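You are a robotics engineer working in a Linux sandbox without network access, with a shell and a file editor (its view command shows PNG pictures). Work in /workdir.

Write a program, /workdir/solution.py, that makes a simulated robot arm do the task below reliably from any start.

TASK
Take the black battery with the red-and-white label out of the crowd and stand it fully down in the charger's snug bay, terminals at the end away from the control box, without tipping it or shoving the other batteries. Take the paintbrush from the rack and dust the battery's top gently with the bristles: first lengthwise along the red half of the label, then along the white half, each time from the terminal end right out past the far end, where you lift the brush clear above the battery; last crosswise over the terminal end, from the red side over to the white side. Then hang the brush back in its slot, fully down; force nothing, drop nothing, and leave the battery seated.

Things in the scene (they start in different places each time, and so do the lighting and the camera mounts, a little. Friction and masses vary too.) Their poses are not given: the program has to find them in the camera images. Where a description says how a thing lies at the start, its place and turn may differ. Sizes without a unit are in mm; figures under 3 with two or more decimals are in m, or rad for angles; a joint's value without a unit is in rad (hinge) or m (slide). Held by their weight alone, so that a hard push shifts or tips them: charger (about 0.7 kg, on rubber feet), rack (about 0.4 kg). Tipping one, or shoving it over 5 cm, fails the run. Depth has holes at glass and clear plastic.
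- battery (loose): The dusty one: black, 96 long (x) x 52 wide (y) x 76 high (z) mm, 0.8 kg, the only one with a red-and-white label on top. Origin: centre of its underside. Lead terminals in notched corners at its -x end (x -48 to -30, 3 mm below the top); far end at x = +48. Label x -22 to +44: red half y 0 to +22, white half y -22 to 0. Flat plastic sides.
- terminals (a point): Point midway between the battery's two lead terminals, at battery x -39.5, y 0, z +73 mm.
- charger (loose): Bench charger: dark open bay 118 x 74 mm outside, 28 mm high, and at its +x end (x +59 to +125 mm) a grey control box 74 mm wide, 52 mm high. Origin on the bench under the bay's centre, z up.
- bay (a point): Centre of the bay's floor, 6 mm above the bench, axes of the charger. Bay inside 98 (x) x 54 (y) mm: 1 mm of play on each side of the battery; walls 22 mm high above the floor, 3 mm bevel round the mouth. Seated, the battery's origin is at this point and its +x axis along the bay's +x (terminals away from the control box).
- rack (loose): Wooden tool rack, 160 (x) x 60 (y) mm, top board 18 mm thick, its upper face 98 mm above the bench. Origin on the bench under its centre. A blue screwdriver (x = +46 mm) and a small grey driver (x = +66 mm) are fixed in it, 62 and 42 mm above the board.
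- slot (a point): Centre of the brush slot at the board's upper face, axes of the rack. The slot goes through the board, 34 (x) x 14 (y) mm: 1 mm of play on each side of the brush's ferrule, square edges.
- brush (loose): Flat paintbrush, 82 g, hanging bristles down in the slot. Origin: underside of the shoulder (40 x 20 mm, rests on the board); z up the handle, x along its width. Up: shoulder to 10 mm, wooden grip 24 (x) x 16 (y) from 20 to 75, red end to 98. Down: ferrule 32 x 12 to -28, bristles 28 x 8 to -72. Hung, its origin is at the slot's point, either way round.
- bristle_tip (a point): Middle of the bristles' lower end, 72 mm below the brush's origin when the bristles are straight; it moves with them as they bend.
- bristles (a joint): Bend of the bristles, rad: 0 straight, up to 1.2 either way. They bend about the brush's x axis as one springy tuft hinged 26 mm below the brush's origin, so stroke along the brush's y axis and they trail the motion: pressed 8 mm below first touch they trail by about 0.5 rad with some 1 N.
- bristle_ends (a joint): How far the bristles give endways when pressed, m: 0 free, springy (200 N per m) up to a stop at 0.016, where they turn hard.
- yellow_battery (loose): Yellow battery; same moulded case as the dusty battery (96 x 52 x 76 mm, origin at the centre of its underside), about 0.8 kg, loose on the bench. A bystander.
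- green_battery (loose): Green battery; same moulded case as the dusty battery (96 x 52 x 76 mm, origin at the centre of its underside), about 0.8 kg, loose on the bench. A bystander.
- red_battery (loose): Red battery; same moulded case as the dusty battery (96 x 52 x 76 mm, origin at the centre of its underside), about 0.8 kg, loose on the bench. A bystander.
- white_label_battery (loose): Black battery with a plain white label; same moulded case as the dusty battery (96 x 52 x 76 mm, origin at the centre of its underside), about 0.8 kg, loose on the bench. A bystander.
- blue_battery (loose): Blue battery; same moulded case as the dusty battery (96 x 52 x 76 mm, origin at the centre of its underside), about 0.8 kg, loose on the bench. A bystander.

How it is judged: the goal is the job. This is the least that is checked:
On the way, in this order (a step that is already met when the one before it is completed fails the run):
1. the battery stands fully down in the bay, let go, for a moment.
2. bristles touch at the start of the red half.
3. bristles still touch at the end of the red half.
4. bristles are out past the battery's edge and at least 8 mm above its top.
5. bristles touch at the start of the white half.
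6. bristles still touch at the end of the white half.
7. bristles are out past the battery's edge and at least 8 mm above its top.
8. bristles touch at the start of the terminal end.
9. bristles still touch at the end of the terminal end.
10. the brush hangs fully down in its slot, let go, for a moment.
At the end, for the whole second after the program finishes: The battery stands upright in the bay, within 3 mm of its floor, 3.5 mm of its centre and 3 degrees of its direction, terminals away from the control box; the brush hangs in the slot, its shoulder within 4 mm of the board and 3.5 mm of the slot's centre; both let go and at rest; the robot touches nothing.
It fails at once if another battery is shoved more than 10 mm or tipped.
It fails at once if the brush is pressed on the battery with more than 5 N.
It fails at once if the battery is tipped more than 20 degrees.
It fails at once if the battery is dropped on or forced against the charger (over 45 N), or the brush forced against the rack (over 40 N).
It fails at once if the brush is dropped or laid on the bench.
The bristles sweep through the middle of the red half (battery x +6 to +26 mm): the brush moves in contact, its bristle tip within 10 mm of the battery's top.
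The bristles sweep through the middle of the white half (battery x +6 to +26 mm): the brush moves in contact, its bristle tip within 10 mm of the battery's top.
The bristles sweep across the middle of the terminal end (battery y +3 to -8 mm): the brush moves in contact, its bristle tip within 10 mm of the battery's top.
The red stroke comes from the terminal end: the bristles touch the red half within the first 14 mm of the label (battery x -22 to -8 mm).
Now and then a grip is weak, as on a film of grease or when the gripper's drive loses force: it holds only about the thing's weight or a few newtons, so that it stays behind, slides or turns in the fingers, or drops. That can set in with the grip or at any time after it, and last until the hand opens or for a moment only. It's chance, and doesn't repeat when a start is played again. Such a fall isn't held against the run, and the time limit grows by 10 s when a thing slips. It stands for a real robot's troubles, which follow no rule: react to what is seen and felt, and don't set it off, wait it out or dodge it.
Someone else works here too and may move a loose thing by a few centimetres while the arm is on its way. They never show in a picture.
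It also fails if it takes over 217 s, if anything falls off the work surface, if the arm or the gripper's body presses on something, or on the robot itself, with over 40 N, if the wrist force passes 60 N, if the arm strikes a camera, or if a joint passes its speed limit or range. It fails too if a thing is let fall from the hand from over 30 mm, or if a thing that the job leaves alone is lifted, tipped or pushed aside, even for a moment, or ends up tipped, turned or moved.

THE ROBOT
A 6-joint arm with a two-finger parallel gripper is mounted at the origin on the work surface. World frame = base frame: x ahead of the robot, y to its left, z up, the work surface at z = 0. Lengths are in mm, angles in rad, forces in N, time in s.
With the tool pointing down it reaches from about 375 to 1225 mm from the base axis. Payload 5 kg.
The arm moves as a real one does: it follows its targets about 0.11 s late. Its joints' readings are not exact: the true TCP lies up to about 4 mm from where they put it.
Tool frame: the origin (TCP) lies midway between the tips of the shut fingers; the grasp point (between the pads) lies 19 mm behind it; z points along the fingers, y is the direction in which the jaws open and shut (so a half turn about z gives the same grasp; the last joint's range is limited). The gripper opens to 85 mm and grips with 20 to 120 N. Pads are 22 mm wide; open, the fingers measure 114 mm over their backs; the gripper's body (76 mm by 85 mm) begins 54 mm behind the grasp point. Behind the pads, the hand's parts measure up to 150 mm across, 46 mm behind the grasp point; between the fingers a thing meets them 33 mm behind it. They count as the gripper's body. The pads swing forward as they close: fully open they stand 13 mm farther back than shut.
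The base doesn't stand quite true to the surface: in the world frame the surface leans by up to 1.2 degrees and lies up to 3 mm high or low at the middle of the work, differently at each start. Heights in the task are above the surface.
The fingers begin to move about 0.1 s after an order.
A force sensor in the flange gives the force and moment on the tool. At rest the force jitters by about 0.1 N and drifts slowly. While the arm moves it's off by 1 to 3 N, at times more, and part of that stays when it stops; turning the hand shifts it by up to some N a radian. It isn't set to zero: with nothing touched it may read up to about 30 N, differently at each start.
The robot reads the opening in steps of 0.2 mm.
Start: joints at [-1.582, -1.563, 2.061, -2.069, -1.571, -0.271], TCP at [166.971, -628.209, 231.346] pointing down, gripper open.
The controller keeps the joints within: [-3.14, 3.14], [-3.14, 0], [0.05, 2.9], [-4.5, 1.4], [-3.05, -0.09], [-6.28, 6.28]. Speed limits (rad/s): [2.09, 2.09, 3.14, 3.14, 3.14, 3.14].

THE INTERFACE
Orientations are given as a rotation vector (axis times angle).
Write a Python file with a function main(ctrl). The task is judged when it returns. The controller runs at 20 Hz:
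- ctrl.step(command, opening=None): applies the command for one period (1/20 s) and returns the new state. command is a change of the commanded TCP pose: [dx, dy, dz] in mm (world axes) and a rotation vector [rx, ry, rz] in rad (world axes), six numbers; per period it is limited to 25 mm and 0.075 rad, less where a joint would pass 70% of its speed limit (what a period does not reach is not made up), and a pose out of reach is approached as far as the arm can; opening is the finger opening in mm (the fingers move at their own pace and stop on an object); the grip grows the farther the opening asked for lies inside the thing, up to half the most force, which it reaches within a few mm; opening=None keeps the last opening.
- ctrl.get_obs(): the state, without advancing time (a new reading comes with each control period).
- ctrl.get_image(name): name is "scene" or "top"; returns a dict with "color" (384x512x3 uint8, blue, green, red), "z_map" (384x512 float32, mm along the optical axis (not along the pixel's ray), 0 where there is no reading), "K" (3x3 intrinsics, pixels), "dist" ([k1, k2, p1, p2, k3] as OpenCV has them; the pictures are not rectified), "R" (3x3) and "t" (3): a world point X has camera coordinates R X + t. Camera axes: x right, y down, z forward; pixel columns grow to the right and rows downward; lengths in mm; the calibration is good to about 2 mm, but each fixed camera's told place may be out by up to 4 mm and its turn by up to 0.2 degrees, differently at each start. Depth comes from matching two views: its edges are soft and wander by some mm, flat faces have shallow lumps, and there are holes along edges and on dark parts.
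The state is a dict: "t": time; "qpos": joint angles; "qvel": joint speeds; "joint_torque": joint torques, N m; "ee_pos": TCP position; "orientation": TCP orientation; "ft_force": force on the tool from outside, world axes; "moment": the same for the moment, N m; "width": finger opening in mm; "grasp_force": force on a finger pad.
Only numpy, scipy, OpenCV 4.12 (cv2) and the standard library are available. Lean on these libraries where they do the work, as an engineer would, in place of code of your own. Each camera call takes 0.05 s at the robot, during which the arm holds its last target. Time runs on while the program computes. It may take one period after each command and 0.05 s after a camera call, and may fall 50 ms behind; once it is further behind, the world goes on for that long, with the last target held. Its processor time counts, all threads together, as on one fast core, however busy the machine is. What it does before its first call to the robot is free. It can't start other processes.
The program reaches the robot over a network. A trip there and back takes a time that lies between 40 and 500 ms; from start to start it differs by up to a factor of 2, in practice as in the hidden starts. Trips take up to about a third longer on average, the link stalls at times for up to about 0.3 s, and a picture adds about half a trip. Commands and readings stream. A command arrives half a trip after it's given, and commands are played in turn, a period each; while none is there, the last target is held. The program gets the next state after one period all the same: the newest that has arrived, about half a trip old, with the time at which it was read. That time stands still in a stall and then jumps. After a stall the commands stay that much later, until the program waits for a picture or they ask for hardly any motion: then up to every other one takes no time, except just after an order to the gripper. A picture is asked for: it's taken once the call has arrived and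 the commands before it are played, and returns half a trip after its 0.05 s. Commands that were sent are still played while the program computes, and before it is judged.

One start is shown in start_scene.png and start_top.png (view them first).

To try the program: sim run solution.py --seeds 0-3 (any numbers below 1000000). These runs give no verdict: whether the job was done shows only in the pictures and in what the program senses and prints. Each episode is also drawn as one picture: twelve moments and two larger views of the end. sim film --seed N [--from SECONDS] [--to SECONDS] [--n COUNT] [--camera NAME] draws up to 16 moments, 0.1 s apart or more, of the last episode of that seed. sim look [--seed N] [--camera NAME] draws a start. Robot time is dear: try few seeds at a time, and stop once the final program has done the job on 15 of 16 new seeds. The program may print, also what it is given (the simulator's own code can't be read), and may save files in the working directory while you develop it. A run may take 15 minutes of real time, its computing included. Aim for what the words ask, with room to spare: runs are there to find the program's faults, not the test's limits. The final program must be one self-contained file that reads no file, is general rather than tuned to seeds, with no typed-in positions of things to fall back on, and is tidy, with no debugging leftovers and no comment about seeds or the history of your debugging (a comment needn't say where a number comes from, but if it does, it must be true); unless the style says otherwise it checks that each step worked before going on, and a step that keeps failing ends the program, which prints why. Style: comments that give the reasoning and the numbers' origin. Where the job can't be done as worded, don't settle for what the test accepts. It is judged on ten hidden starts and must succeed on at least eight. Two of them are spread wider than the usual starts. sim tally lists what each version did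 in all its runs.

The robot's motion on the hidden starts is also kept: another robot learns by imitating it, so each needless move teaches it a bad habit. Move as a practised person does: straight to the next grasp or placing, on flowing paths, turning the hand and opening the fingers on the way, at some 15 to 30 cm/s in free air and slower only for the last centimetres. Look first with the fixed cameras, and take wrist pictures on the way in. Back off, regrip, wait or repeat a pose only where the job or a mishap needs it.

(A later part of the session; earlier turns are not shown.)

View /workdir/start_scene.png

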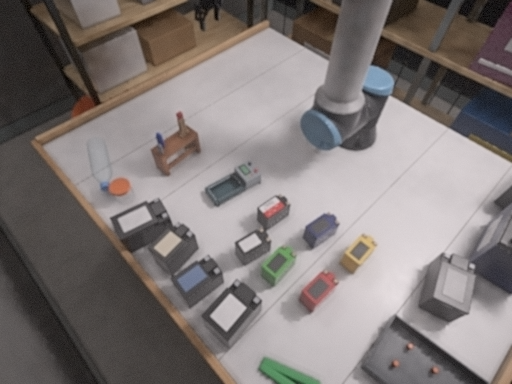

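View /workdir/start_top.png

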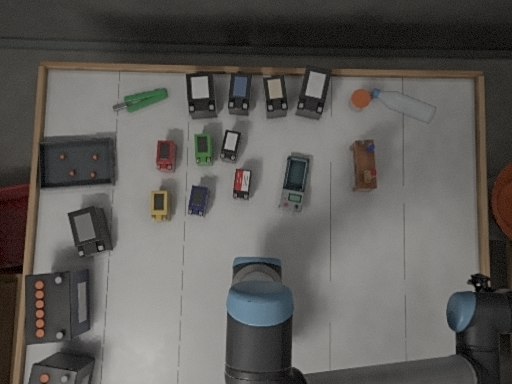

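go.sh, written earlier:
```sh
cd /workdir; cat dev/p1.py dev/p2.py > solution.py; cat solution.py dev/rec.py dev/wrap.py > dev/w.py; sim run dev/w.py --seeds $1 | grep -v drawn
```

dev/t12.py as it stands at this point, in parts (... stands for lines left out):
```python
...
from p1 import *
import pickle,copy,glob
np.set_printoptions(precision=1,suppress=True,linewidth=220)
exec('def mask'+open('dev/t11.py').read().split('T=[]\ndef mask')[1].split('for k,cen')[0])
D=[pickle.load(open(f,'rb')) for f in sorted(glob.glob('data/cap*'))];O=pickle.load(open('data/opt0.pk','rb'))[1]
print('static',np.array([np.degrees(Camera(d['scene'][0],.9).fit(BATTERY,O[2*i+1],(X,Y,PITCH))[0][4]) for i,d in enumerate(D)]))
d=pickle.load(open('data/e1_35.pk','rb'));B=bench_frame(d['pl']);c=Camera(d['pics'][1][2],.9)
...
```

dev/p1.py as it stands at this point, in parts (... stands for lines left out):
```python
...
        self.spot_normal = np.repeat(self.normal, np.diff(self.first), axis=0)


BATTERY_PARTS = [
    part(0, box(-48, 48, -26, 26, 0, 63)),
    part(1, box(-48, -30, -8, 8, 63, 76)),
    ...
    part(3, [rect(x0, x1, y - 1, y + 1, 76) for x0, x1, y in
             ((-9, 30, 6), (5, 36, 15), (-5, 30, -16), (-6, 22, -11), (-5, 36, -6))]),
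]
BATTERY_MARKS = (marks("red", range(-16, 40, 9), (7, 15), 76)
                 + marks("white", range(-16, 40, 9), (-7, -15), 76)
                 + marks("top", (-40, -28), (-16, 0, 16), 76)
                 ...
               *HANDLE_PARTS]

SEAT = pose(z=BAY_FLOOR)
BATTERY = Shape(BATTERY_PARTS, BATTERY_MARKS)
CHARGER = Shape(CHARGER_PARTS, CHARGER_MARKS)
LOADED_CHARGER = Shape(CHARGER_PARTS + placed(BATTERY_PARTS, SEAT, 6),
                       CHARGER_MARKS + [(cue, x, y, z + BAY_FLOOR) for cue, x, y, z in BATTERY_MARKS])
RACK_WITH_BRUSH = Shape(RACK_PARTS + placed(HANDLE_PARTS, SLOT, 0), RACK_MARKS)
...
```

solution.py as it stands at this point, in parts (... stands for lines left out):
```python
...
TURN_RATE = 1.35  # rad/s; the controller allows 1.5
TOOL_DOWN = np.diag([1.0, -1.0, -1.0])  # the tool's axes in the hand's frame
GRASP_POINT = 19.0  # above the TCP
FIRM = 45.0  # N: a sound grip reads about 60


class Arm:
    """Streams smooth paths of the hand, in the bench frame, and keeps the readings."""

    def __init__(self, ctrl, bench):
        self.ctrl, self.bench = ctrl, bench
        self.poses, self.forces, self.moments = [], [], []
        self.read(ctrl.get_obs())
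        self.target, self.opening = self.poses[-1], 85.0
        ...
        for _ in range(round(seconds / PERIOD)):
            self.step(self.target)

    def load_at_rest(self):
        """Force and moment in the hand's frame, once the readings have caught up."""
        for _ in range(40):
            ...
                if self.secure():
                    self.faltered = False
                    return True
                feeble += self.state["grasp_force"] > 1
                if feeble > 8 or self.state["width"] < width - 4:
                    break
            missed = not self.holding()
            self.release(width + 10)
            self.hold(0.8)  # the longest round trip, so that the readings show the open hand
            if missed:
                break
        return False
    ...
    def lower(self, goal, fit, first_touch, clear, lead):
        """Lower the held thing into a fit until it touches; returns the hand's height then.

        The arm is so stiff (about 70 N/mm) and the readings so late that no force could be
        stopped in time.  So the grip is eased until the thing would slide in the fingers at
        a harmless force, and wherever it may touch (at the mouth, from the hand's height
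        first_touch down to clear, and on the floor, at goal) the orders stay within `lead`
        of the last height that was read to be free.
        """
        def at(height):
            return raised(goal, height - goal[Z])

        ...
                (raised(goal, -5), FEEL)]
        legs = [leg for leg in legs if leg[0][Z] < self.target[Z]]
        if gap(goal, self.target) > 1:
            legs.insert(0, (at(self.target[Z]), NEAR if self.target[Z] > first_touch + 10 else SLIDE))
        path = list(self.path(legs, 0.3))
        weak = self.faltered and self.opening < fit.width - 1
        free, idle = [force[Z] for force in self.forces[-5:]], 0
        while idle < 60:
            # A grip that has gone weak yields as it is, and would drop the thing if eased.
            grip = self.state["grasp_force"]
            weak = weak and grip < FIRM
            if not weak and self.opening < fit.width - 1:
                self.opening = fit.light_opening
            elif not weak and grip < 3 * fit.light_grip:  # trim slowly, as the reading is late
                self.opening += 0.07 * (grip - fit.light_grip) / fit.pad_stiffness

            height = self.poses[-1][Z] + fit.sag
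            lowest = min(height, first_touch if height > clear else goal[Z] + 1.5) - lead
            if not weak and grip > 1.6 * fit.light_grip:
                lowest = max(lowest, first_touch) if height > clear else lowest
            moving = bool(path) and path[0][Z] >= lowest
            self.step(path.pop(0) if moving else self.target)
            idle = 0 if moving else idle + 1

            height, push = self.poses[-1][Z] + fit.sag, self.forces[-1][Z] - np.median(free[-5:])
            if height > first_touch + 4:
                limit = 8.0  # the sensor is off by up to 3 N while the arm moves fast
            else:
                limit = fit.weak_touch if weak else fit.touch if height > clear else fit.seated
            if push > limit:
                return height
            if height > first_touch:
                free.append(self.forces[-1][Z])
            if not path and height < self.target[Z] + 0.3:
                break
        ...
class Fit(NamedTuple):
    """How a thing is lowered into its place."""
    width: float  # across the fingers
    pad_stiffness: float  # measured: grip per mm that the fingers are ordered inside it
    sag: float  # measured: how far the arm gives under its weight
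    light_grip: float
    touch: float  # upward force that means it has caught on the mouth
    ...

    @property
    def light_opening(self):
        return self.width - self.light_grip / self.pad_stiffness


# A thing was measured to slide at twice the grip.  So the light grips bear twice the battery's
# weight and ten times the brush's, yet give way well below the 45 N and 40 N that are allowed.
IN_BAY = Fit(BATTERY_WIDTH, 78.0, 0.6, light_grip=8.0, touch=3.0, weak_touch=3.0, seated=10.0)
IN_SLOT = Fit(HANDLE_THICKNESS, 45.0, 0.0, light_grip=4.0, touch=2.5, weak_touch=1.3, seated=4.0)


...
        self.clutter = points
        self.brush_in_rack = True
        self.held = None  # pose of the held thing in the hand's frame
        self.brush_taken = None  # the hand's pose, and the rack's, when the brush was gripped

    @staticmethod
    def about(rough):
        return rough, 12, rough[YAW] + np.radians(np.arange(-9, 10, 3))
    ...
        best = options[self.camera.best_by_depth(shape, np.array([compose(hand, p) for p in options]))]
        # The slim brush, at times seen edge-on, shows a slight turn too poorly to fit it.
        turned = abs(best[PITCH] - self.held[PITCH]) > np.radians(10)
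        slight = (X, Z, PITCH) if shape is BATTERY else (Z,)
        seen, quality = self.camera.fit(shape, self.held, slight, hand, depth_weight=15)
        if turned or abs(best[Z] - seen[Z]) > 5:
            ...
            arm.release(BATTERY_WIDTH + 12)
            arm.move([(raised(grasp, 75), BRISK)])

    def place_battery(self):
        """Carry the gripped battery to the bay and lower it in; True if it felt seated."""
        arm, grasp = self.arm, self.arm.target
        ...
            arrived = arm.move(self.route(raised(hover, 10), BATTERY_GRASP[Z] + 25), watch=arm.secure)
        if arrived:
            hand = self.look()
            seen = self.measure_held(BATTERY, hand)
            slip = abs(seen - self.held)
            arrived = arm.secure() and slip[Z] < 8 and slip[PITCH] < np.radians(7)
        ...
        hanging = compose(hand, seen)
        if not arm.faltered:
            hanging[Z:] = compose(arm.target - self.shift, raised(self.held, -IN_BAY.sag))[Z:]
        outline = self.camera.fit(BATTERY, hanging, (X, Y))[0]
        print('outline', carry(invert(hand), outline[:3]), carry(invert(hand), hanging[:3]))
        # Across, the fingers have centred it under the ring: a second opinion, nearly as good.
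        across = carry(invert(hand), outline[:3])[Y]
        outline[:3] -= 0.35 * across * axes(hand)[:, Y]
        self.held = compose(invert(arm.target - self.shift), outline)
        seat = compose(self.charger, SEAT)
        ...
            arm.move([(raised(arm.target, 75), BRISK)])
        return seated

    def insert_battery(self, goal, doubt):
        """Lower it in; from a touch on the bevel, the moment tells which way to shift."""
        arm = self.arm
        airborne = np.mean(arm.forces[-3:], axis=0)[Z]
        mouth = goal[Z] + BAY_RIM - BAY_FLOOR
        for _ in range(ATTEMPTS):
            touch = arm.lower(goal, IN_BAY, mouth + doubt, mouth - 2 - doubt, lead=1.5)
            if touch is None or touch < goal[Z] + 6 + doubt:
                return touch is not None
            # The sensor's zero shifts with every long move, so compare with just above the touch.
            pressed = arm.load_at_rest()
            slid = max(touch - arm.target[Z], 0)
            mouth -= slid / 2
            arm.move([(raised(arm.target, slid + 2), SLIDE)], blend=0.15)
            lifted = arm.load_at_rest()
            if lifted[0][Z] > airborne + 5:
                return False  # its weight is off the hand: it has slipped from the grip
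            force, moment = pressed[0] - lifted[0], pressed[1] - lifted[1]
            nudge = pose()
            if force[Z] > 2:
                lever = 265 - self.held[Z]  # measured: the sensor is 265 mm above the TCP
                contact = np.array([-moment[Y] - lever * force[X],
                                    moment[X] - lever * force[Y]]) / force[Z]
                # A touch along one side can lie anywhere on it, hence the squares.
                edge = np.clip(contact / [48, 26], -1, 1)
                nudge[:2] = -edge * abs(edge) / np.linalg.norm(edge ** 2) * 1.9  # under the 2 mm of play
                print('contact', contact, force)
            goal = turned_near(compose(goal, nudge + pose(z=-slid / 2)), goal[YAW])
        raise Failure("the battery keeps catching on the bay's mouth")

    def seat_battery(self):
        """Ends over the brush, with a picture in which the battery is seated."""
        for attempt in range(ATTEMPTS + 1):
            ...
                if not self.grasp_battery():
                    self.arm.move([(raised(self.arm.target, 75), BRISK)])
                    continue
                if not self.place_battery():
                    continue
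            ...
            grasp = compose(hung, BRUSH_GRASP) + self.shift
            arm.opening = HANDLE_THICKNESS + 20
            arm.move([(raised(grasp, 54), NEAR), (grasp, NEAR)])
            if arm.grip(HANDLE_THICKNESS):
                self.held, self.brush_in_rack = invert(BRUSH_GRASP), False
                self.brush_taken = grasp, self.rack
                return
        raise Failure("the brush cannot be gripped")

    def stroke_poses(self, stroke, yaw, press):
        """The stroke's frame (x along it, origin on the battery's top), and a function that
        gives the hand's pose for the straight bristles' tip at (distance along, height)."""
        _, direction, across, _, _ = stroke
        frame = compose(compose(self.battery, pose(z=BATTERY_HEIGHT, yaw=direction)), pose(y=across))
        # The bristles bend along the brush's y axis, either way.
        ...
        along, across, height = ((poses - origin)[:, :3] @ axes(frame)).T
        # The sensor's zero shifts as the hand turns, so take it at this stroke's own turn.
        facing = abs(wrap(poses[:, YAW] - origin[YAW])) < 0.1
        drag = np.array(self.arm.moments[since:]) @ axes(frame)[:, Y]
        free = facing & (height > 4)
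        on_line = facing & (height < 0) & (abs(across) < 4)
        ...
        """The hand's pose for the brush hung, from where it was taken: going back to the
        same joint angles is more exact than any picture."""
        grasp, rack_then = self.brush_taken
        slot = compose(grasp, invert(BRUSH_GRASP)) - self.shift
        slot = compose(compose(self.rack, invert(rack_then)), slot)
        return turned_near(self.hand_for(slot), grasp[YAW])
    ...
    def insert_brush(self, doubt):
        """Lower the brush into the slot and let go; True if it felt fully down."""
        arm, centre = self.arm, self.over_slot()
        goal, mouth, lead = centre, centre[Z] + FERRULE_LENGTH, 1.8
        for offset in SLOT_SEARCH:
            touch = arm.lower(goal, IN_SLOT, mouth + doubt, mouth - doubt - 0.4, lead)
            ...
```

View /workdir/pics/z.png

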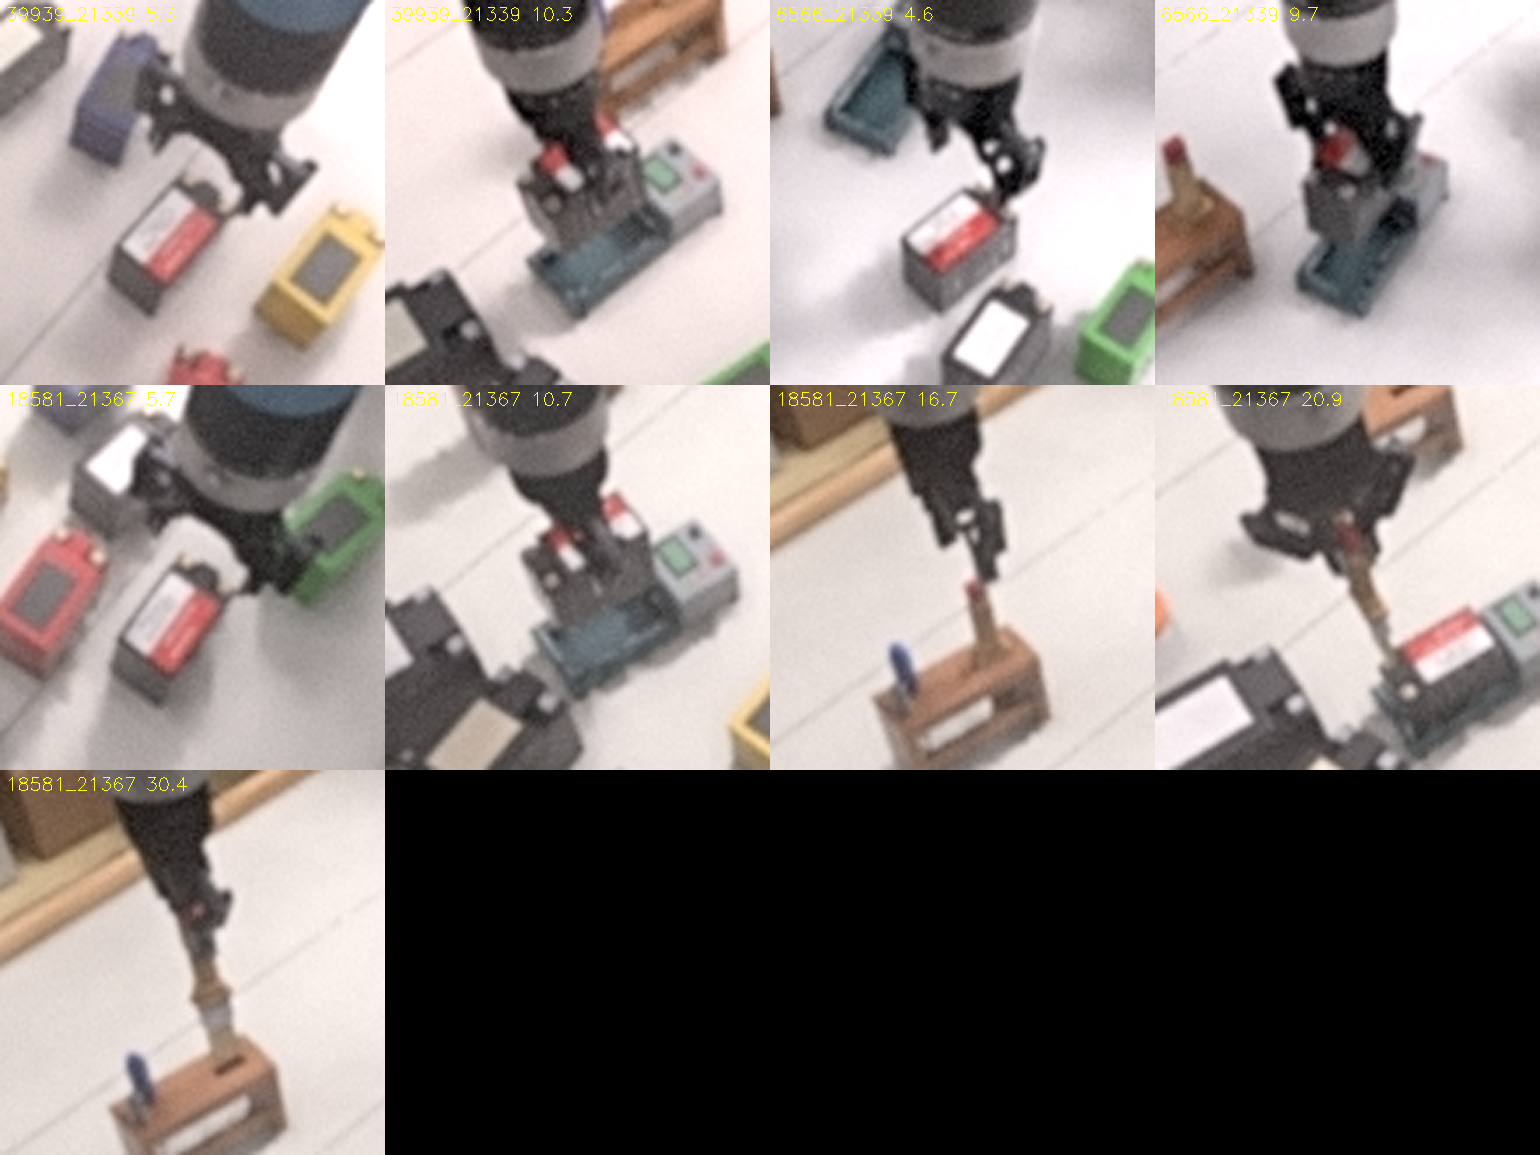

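```bash
cd /workdir; cat > dev/t17.py <<'E'
import sys;sys.path.insert(0,'dev')
from p1 import *
import pickle,glob,copy
np.set_printoptions(precision=1,suppress=True,linewidth=220)
exec('def mask'+open('dev/t11.py').read().split('T=[]\ndef mask')[1].split('for k,cen')[0])
D=[pickle.load(open(f,'rb')) for f in sorted(glob.glob('data/cap*'))];O=pickle.load(open('data/opt0.pk','rb'))[1]
S=[];H=[]
for i,d in enumerate(D):
    c=Camera(d['scene'][0],.9);im=dict(d['scene'][0]);im['color']=np.mean([x['color'] for x in d['scene']],0).round().astype(np.uint8);c.load(im);S.append([c,O[2*i+1],(X,Y,YAW)])
for f in sorted(glob.glob('data/run_*')):
    d=pickle.load(open(f,'rb'));c0=Camera(d['pics'][1]['im'],.9)
    for p in d['pics'][2:]:
        if 50<p['o']['width']<53 and p['tag'] in('place_battery','bay','high') and p['o']['grasp_force']>40:
            c=copy.copy(c0);c.load(p['im']);h=c.fit(WRIST,p['target']-p['shift'],(X,Y,Z),depth_weight=5)[0];mask(c,h,26);s=p['target']-p['shift'];s[:2]=h[:2];H.append([c,compose(s,pose(2,0,-38.6)),(X,Y),f,h])
def octo(hx,hy,c,z,x0=None):
    x0=-hx if x0 is None else x0;e=c if x0==-hx else .01
    return np.array([[x0+e,-hy,z],[hx-c,-hy,z],[hx,-hy+c,z],[hx,hy-c,z],[hx-c,hy,z],[x0+e,hy,z],[x0,hy-e,z],[x0,-hy+e,z]],float)
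def mk(p):
    hx,hy,c,nz=p['hx'],p['hy'],max(p['c'],.01),p['nz'];t=p['tr']
    return Shape([part(0,solid(octo(hx,hy,c,p['z0']),octo(hx,hy,c,nz))),part(1,box(-hx,-30,-p['ny'],p['ny'],nz,76)),part(1,solid(octo(hx,hy,c,nz,p['nx']),octo(hx,hy,c,76,p['nx']))),
      *[part(1,box(p['tx']-t,p['tx']+t,y-t,y+t,nz,p['tz'])) for y in(-p['ty'],p['ty'])],BATTERY_PARTS[-2],BATTERY_PARTS[-1]])
for name,V in(('static',S),('held',H),('both',S+H)):
    p=dict(hx=48,hy=26,c=0,nz=63,z0=0,ny=8,nx=-30,tr=5,tx=-39.5,ty=17.5,tz=73,soft=.9)
    def cost(p):
        m=mk(p);r=0
        for v in V:v[0].softness=p['soft'];r-=v[0].fit_step(m,v[1],[v[1]],0,0)[1]
        return r/len(V)
    for st in(1,1,.5,.5,.5):
        m=mk(p)
        for v in V:v[1]=v[0].fit(m,v[1],v[2])[0]
        c0=cost(p)
        for n in p:
            for sg in(1,-1):
                for _ in range(3):
                    q=dict(p);q[n]=round(q[n]+sg*st*(.1 if n=='soft' else 1),2);c=cost(q)
                    if c<c0-1e-4:c0,p=c,q
                    else:break
    print(name,p,round(c0,3));cost(p)
    print([ (v[3][9:14],*carry(invert(v[4]),v[0].fit(mk(p),v[1],(X,Y))[0][:3])[:2].round(1).tolist()) for v in H],flush=True)
    if name=='static':print([ (v[3][9:14],*carry(invert(v[4]),v[0].fit(BATTERY,v[1],(X,Y))[0][:3])[:2].round(1).tolist()) for v in H])
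E
OMP_NUM_THREADS=1 python3 dev/t17.py 2>&1 | grep -v -i -e warn -e normal
```

```text
static {'hx': 47.5, 'hy': 25.5, 'c': 1, 'nz': 64, 'z0': -1.5, 'ny': 8, 'nx': -29, 'tr': 4.5, 'tx': -40.0, 'ty': 17.5, 'tz': 72, 'soft': 0.85} -0.82
[('15508', 1.1, 0.8), ('18581', 4.2, -0.8), ('18581', 3.9, -1.2), ('20519', 1.6, -1.8), ('38350', 0.3, -0.8), ('39939', 1.5, 1.1), ('6566.', 2.7, -0.1), ('6566_', 2.6, -0.1)]
[('15508', 2.0, 0.6), ('18581', 3.9, -0.9), ('18581', 3.6, -1.4), ('20519', 1.7, -2.5), ('38350', -0.0, -1.4), ('39939', 1.7, 0.9), ('6566.', 2.8, -1.4), ('6566_', 2.9, -1.3)]
held {'hx': 47, 'hy': 26, 'c': 1.5, 'nz': 64.5, 'z0': 3.5, 'ny': 9, 'nx': -29.5, 'tr': 4.5, 'tx': -39.0, 'ty': 17.5, 'tz': 72.5, 'soft': 0.8} -0.747
[('15508', 0.3, 0.4), ('18581', 4.3, -1.0), ('18581', 3.8, -1.4), ('20519', 0.8, -2.6), ('38350', -0.4, -1.4), ('39939', 0.8, 0.4), ('6566.', 0.4, -1.7), ('6566_', 0.3, -1.7)]
both {'hx': 47, 'hy': 25.5, 'c': 0.5, 'nz': 64, 'z0': 0.5, 'ny': 8, 'nx': -29.5, 'tr': 4.5, 'tx': -39.5, 'ty': 17.5, 'tz': 72.5, 'soft': 0.8} -0.787
[('15508', 0.9, 0.6), ('18581', 4.3, -1.0), ('18581', 3.9, -1.3), ('20519', 1.3, -2.2), ('38350', -0.2, -1.3), ('39939', 1.1, 0.8), ('6566.', 1.7, -1.0), ('6566_', 1.4, -1.1)]
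```

```bash
cd /workdir; python3 - <<'E'
def between(a,b,new):
    global s
    i=s.index(a);j=s.index(b,i);s=s[:i]+new+s[j:]
s=open('dev/p1.py').read()
between("BATTERY_PARTS = [","BATTERY_MARKS",'''def battery_parts(underside):
    """Its edges are rounded, so it looks a little smaller than it is.  That shows most at the
    underside, unless its own shadow on what it stands on fills the gap."""
    def outline(z):
        return np.array([(-45.7, -26, z), (45.7, -26, z), (47.2, -24.5, z), (47.2, 24.5, z),
                         (45.7, 26, z), (-45.7, 26, z), (-47.2, 24.5, z), (-47.2, -24.5, z)])
    return [
        part(0, solid(outline(underside), outline(64))),
        part(1, box(-47.2, -29.5, -8.5, 8.5, 64, 76)),
        part(1, box(-29.5, 47.2, -26, 26, 64, 76)),
        *[part(1, box(-43.8, -34.8, y - 4.5, y + 4.5, 64, 72.5)) for y in (-17.5, 17.5)],
        part(2, [rect(-22, 44, 0, 22, 76), rect(-22, 44, -22, 0, 76)]),
        part(3, [rect(x0, x1, y - 1, y + 1, 76) for x0, x1, y in
                 ((-9, 30, 6), (5, 36, 15), (-5, 30, -16), (-6, 22, -11), (-5, 36, -6))]),
    ]


''')
s=s.replace("\n\n\n\ndef battery_parts","\n\n\ndef battery_parts")
s=s.replace("BATTERY = Shape(BATTERY_PARTS, BATTERY_MARKS)\n","BATTERY = Shape(battery_parts(0.0), BATTERY_MARKS)\nLIFTED_BATTERY = Shape(battery_parts(3.3))\n").replace("placed(BATTERY_PARTS,","placed(battery_parts(0.0),")
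open('dev/p1.py','w').write(s)

s=open('dev/p2.py').read()
s=s.replace("FIRM = 45.0  # N: a sound grip reads about 60\n","FIRM = 45.0  # N: a sound grip reads about 60\nPAD_STIFFNESS = 78.0  # measured: N of grip per mm that the fingers are ordered inside a thing\n")
between("        self.poses, self.forces, self.moments = [], [], []","    def hold(",'''        self.poses, self.loads = [], []  # a load is force and moment (N mm), in world axes
        self.read(ctrl.get_obs())
        self.target, self.opening = self.poses[-1], 85.0
        self.sent = [self.target]
        self.lags = [10]  # periods from an order to the reading that shows it carried out
        self.unloaded = self.loads[-1]  # the load just before the latest touch
        self.gripped = None  # width of the thing in the fingers
        self.faltered = False  # whether the present grip has been weak at any time

    def read(self, state):
        self.state = state
        tool = Rotation.from_rotvec(state["orientation"]).as_matrix()
        self.poses.append(compose(invert(self.bench), pose_of(state["ee_pos"], tool @ TOOL_DOWN)))
        self.loads.append(np.r_[state["ft_force"], state["moment"] * 1000])

    def step(self, target):
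        old, new = compose(self.bench, self.target), compose(self.bench, target)
        turn = Rotation.from_matrix(axes(new) @ axes(old).T).as_rotvec()
        self.read(self.ctrl.step(np.r_[new[:3] - old[:3], turn], self.opening))
        self.target = target.copy()
        self.sent.append(self.target)
        if gap(self.poses[-1], self.poses[-2]) > 5:  # only a fast move shows the lag clearly
            recent = np.array(self.sent[:-25:-1])
            self.lags.append(np.linalg.norm((recent - self.poses[-1])[:, :3], axis=1).argmin())

''')
between("    def load_at_rest","    def path(",'''    def catch_up(self):
        """Hold still until the readings show the end of the last order."""
        self.hold(PERIOD * (np.percentile(self.lags[-40:], 80) + 3))
        for _ in range(20):
            if np.ptp(self.poses[-4:], axis=0)[:3].max() < 0.15:
                break
            self.step(self.target)

    def load_change(self, before):
        """Force and moment in the hand's frame, compared with an earlier load."""
        return (np.mean(self.loads[-4:], axis=0) - before).reshape(2, 3) @ axes(self.target)

''')
s=s.replace("            self.hold(0.8)  # the longest round trip, so that the readings show the open hand\n","            self.catch_up()\n")
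between("        The arm is so stiff","        def at(height)",'''        The arm is so stiff (some 30 N/mm) and the readings so late that no force could be
        stopped in time.  So the grip is eased until the thing would slide in the fingers at
        a harmless force, and wherever it may touch (at the mouth, from the hand's height
        first_touch down to clear, and on the floor, at goal) the orders stay within `lead`
        of the last height that was read to be free.
        """
''')
between("        weak = self.faltered and","            height = self.poses[-1][Z] + fit.sag\n",'''        weak = self.faltered and self.opening < fit.width - 1
        free, idle, trim = self.loads[-5:], 0, 0.0
        while idle < 60:
            # A grip that has gone weak yields as it is, and would drop the thing if eased.
            grip = self.state["grasp_force"]
            weak = weak and grip < FIRM
            if not weak:
                if grip < 2.5 * fit.light_grip:  # trim slowly, as the reading is late
                    trim += 0.05 * (grip - fit.light_grip) / PAD_STIFFNESS
                self.opening = fit.light_opening + np.clip(trim, -0.02, 0.06)

''')
s=s.replace("""            if not weak and grip > 1.6 * fit.light_grip:
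                lowest = max(lowest, first_touch) if height > clear else lowest
""","""            if not weak and grip > 2 * fit.light_grip and height > clear and idle < 30:
                lowest = max(lowest, first_touch)
""")
s=s.replace("""            height, push = self.poses[-1][Z] + fit.sag, self.forces[-1][Z] - np.median(free[-5:])
""","""            self.unloaded = np.median(free[-7:], axis=0)
            height, push = self.poses[-1][Z] + fit.sag, (self.loads[-1] - self.unloaded)[Z]
""")
s=s.replace("""            if height > first_touch:
                free.append(self.forces[-1][Z])""","""            if height > first_touch or push < 0.5:
                free.append(self.loads[-1])""")
s=s.replace("    pad_stiffness: float  # measured: grip per mm that the fingers are ordered inside it\n","").replace("self.pad_stiffness","PAD_STIFFNESS")
s=s.replace("Fit(BATTERY_WIDTH, 78.0, 0.6, light_grip=8.0, touch=3.0, weak_touch=3.0,","Fit(BATTERY_WIDTH, sag=0.6, light_grip=8.0, touch=3.5, weak_touch=3.5,").replace("Fit(HANDLE_THICKNESS, 45.0, 0.0, light_grip=4.0,","Fit(HANDLE_THICKNESS, sag=0.0, light_grip=5.0,")
s=s.replace("measure_held(BATTERY,","measure_held(LIFTED_BATTERY,").replace("if shape is BATTERY else","if shape is LIFTED_BATTERY else").replace("self.camera.fit(BATTERY, hanging","self.camera.fit(LIFTED_BATTERY, hanging")
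s=s.replace("a second opinion, nearly as good.","a second opinion, as good.").replace("0.35 * across","across / 2")
between("    def insert_battery","    def seat_battery",'''    def insert_battery(self, goal, doubt):
        """Lower it in; from a touch on the bevel, the moment tells which way to shift."""
        arm = self.arm
        mouth = goal[Z] + BAY_RIM - BAY_FLOOR
        first_touch, clear = mouth + doubt, mouth - 2 - doubt
        for _ in range(2 * ATTEMPTS):
            touch = arm.lower(goal, IN_BAY, first_touch, clear, lead=1.5)
            if touch is None or touch < (goal[Z] + mouth) / 2:
                return touch is not None
            arm.catch_up()
            force, moment = arm.load_change(arm.unloaded)
            print('force', force, moment)
            if force[Z] < IN_BAY.touch:  # it has slid off the bevel into the bay
                first_touch, clear = arm.target[Z], min(clear, arm.target[Z] - 0.5)
                continue
            lever = 265 - self.held[Z]  # measured: the sensor is 265 mm above the TCP
            contact = np.array([-moment[Y] - lever * force[X], moment[X] - lever * force[Y]]) / force[Z]
            print('contact', contact)
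            # A touch along one side can lie anywhere on it; squaring plays that part down.
            edge = np.clip(contact / [48, 26], -1, 1)
            nudge = -edge * abs(edge) / np.linalg.norm(edge ** 2) * 1.9  # under the 2 mm of play
            goal = turned_near(compose(goal, pose(*nudge)), goal[YAW])
            first_touch, clear = touch + 1, min(clear, touch - 2)
            # Sliding has slackened the light grip, which might now let the battery sink.
            arm.opening = IN_BAY.light_opening - 0.1
            arm.move([(raised(arm.target, touch + 1.5 - arm.target[Z]), SLIDE)], blend=0.15)
        raise Failure("the battery keeps catching on the bay's mouth")

''')
s=s.replace("np.array(self.arm.moments[since:]) @","np.array(self.arm.loads[since:])[:, 3:] @")
between("            if arm.grip(HANDLE_THICKNESS):","        raise Failure(\"the brush cannot",'''            if arm.grip(HANDLE_THICKNESS):
                # If the fingers have had to pull the brush over, its slot's middle lies a
                # little toward the side it pulls back to; the moment shows that side.
                pull = (arm.loads[-1] - arm.open_load)[3:] @ axes(grasp)[:, X]
                self.slot_side = np.sign(pull) * (abs(pull) > 60)
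                print('pull', pull)
                self.held, self.brush_in_rack = invert(BRUSH_GRASP), False
                self.brush_taken = grasp, self.rack
                return
''')
s=s.replace("""                feeble += self.state["grasp_force"] > 1
""","""                if self.state["width"] > width + 6:
                    self.open_load = np.mean(self.loads[-2:], axis=0)
                feeble += self.state["grasp_force"] > 1
""")
s=s.replace("        self.unloaded = self.loads[-1]  # the load just before the latest touch\n","        # The loads just before the latest touch, and just before the fingers last closed.\n        self.unloaded = self.open_load = self.loads[-1]\n")
s=s.replace("when the brush was gripped\n","when the brush was gripped\n        self.slot_side = 0  # on which side of that pose the slot's middle was felt to be\n")
s=s.replace("slot = compose(grasp, invert(BRUSH_GRASP)) - self.shift","slot = compose(grasp, invert(BRUSH_GRASP) + pose(y=0.6 * self.slot_side)) - self.shift")
between("        goal, mouth, lead = centre","    def dust",'''        goal, lead = centre, 1.8
        first_touch, clear = centre[Z] + FERRULE_LENGTH + np.array([doubt, -doubt - 0.4])
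        offsets = [(x, y * (self.slot_side or 1)) for x, y in SLOT_SEARCH]
        while offsets:
            touch = arm.lower(goal, IN_SLOT, first_touch, clear, lead)
            if touch is None or touch < goal[Z] + FERRULE_LENGTH / 2:
                arm.release(HANDLE_THICKNESS + 20)
                self.brush_in_rack = True
                return
            arm.catch_up()
            resting = arm.poses[-1][Z]
            print('push', arm.load_change(arm.unloaded)[0])
            if arm.load_change(arm.unloaded)[0][Z] < IN_SLOT.weak_touch:  # it has gone in after all
                first_touch, clear = resting, min(clear, resting - 0.5)
                continue
            # It rests on the slot's edge, whose height is thus known: short pecks will do.
            if centre[Z] + FERRULE_LENGTH - resting > doubt + 7:
                break  # it has slid so far up that it would meet the palm
            goal = turned_near(compose(centre, pose(*offsets.pop(0))), centre[YAW])
            goal[Z] = resting + 0.4 - FERRULE_LENGTH
            first_touch, clear, lead = resting + 0.4, resting - 0.6, 1.0
            arm.move([(raised(arm.target, resting + 2 - arm.target[Z]), SLIDE)], blend=0.15)
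        raise Failure("the brush does not go into its slot")

''')
s=s.replace("""            legs.insert(0, (at(self.target[Z]), NEAR if self.target[Z] > first_touch + 10 else SLIDE))""","""            legs.insert(0, (at(self.target[Z]), NEAR if self.target[Z] > first_touch + 10 else FEEL))""")
open('dev/p2.py','w').write(s)
E
sh dev/go.sh 1,4,6,7
```

```text
seed 1: ran (35.92 s, 1.31 s of it while the program computed)
  peaks (forces smoothed over 0.04 s; joint_speed as a share of its limit): {'wrist_N': 21.25, 'joint_speed': 0.45}
  printed:
    0.0-1.0 __init__ [520.   31.9  -5.7] [ 428.6 -145.8 -167.9] [ 582.  -247.8   -2.8]
    4.0-4.6 look [ 1.1 -1.7 -0.2]
    4.6-4.6 locate_battery True [-126.3 -154.7    0.   162.1    0.     0. ]
    9.2-9.7 look [ 0.8 -3.5  1. ]
    9.7-9.8 measure_held [-0.  -0.9  0.1] faltered False
    outline [ -0.   -1.3 -37.4] [ -0.    0.  -37.4]
    9.9-13.6 lower touch 1.8 grip 7.5
    15.2-15.7 look [ 0.7 -2.4  1.7]
    15.8-15.9 locate_battery True [ 1.6 -0.4  6.   0.1  0.   0. ]
    pull 36.35151660292442
    19.4-19.9 look [ 1.3 -1.1  1.7]
    19.9-20.0 refind battery [-0.3 -0.1 -0.1]
    20.0-20.0 measure_held [0.  3.3 0. ] faltered False
    28.2-28.8 look [ 0.1 -2.8  1.4]
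    drag red half [153. 141.]
    drag white half [144. 144.]
    drag terminal end [216. 192.]
    28.9-29.0 measure_held [0.  2.9 0. ] faltered False
    29.0-30.4 lower touch 27.8 grip 3.0
    push [-0.4  0.3  0. ]
    30.9-33.0 lower touch 0.0 grip 3.0
    33.9-34.4 look [ 0.5 -2.4  1.5]
    Done: the battery is seated and dusted, and the brush is back in its slot.
    saved 6566_21606
seed 4: ran (36.18 s, 1.46 s of it while the program computed)
  peaks (forces smoothed over 0.04 s; joint_speed as a share of its limit): {'wrist_N': 24.87, 'joint_speed': 0.57}
  printed:
    0.0-0.8 __init__ [578.8 306.    2.7] [649.  -87.9 167.9] [ 501.4 -340.6   -8.6]
    4.9-5.4 look [ 3.8 -2.6 -0.2]
    5.4-5.4 locate_battery True [ 151.7 -370.4    0.  -164.8    0.     0. ]
    10.0-10.4 look [ 0.3 -4.1  2.2]
    10.4-10.6 measure_held [ 4.7 -3.6 -0.3] faltered False
    outline [  3.3  -3.7 -36.2] [  4.7  -0.  -36.2]
    10.7-13.7 lower touch 4.1 grip 10.0
    15.8-16.3 look [-0.7 -4.4  1.3]
    16.4-16.5 locate_battery True [1.3 1.1 6.  0.3 0.  0. ]
    pull -258.3364645747792
    20.1-20.5 look [ 2.4 -4.8  1.2]
    20.5-20.6 refind battery [ 0.1  0.1 -0. ]
    20.6-20.7 measure_held [0.  3.4 0. ] faltered False
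    29.6-30.1 look [-0.8 -5.1  1.3]
    drag red half [142. 139.]
    drag white half [143. 142.]
    drag terminal end [202. 172.]
    30.2-30.2 measure_held [ 0.  -2.5  0. ] faltered False
    30.2-33.2 lower touch -0.1 grip 2.9
    34.1-34.6 look [-1.2 -4.4  1.9]
    Done: the battery is seated and dusted, and the brush is back in its slot.
    saved 18581_21607
seed 6: ran (38.76 s, 1.33 s of it while the program computed)
  peaks (forces smoothed over 0.04 s; joint_speed as a share of its limit): {'wrist_N': 23.61, 'joint_speed': 0.57}
  printed:
    0.0-0.8 __init__ [531.9 285.9  -0.9] [ 622.9 -152.8  176.5] [ 436.1 -279.4   -5. ]
    4.7-5.3 look [-1.1 -0.8  1.7]
    5.3-5.3 locate_battery True [ 117.7 -432.2    0.  -177.6    0.     0. ]
    9.9-10.4 look [-1.1 -0.8  1.7]
    10.4-10.5 measure_held [-0.3 -4.6  1.6] faltered False
    outline [ -0.7  -5.3 -38.6] [ -0.3  -0.  -38.6]
    10.5-12.4 lower touch 20.4 grip 7.9
    force [1.7 2.3 7.8] [ 408.2 -584.3   -3. ]
    contact [  9.5 -35.2]
    13.0-16.5 lower touch 0.3 grip 9.0
    18.4-18.9 look [-5.9 -4.9  2.4]
    19.0-19.1 locate_battery True [ 0.5 -0.9  6.   0.2  0.   0. ]
    pull 95.14099539940015
    22.9-23.4 look [-2.4 -5.5  1.8]
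    23.4-23.4 refind battery [0.1 0.  0.2]
    23.4-23.5 measure_held [0.  5.1 0. ] faltered False
    32.3-32.7 look [-6.2 -4.9  2.2]
    drag red half [180. 181.]
    drag white half [186. 184.]
    drag terminal end [204. 193.]
    32.8-32.9 measure_held [0.  0.4 0. ] faltered False
    32.9-35.9 lower touch -0.2 grip 3.3
    36.8-37.3 look [-5.7 -4.5  2.5]
    Done: the battery is seated and dusted, and the brush is back in its slot.
    saved 39939_21608
seed 7: ran (42.18 s, 1.26 s of it while the program computed)
  peaks (forces smoothed over 0.04 s; joint_speed as a share of its limit): {'wrist_N': 19.31, 'joint_speed': 0.57}
  printed:
    0.0-0.7 __init__ [572.9 369.3  11.1] [ 622.9 -161.9  172. ] [ 403.7 -392.9    9.3]
    5.0-5.5 look [ 5.1 -1.5  2.6]
    5.5-5.6 locate_battery True [ 123.9 -519.     0.  -160.8    0.     0. ]
    7.2-7.7 move INTERRUPTED at [578.4 364.3  68.5] w 51.5 f 29.9
    10.0-10.5 look [ 4.7 -1.9  1.8]
    10.5-10.6 locate_battery True [ 123.7 -519.4    0.  -160.8    0.     0. ]
    15.0-15.5 look [ 4.7 -5.5  1.7]
    15.5-15.7 measure_held [-1.1 -2.2 -0.8] faltered False
    outline [ -2.1  -0.5 -39.6] [ -1.1  -0.  -39.6]
    15.7-19.3 lower touch 0.5 grip 8.4
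    21.5-21.9 look [ 3.  -4.7  2. ]
    22.0-22.1 locate_battery True [0.6 1.  6.  0.3 0.  0. ]
    pull -39.760332684055186
    26.0-26.4 look [ 4.3 -3.9  2.1]
    26.4-26.4 refind battery [0.  0.1 0. ]
    26.4-26.5 measure_held [ 0.  -1.6  0. ] faltered False
    35.7-36.2 look [ 3.  -4.2  2.5]
    drag red half [170. 166.]
    drag white half [163. 155.]
    drag terminal end [195. 178.]
    36.2-36.3 measure_held [0. 0. 0.] faltered False
    36.3-39.4 lower touch -0.1 grip 3.1
    40.3-40.7 look [ 3.  -4.7  2. ]
    Done: the battery is seated and dusted, and the brush is back in its slot.
    saved 20881_21617
4 run
```

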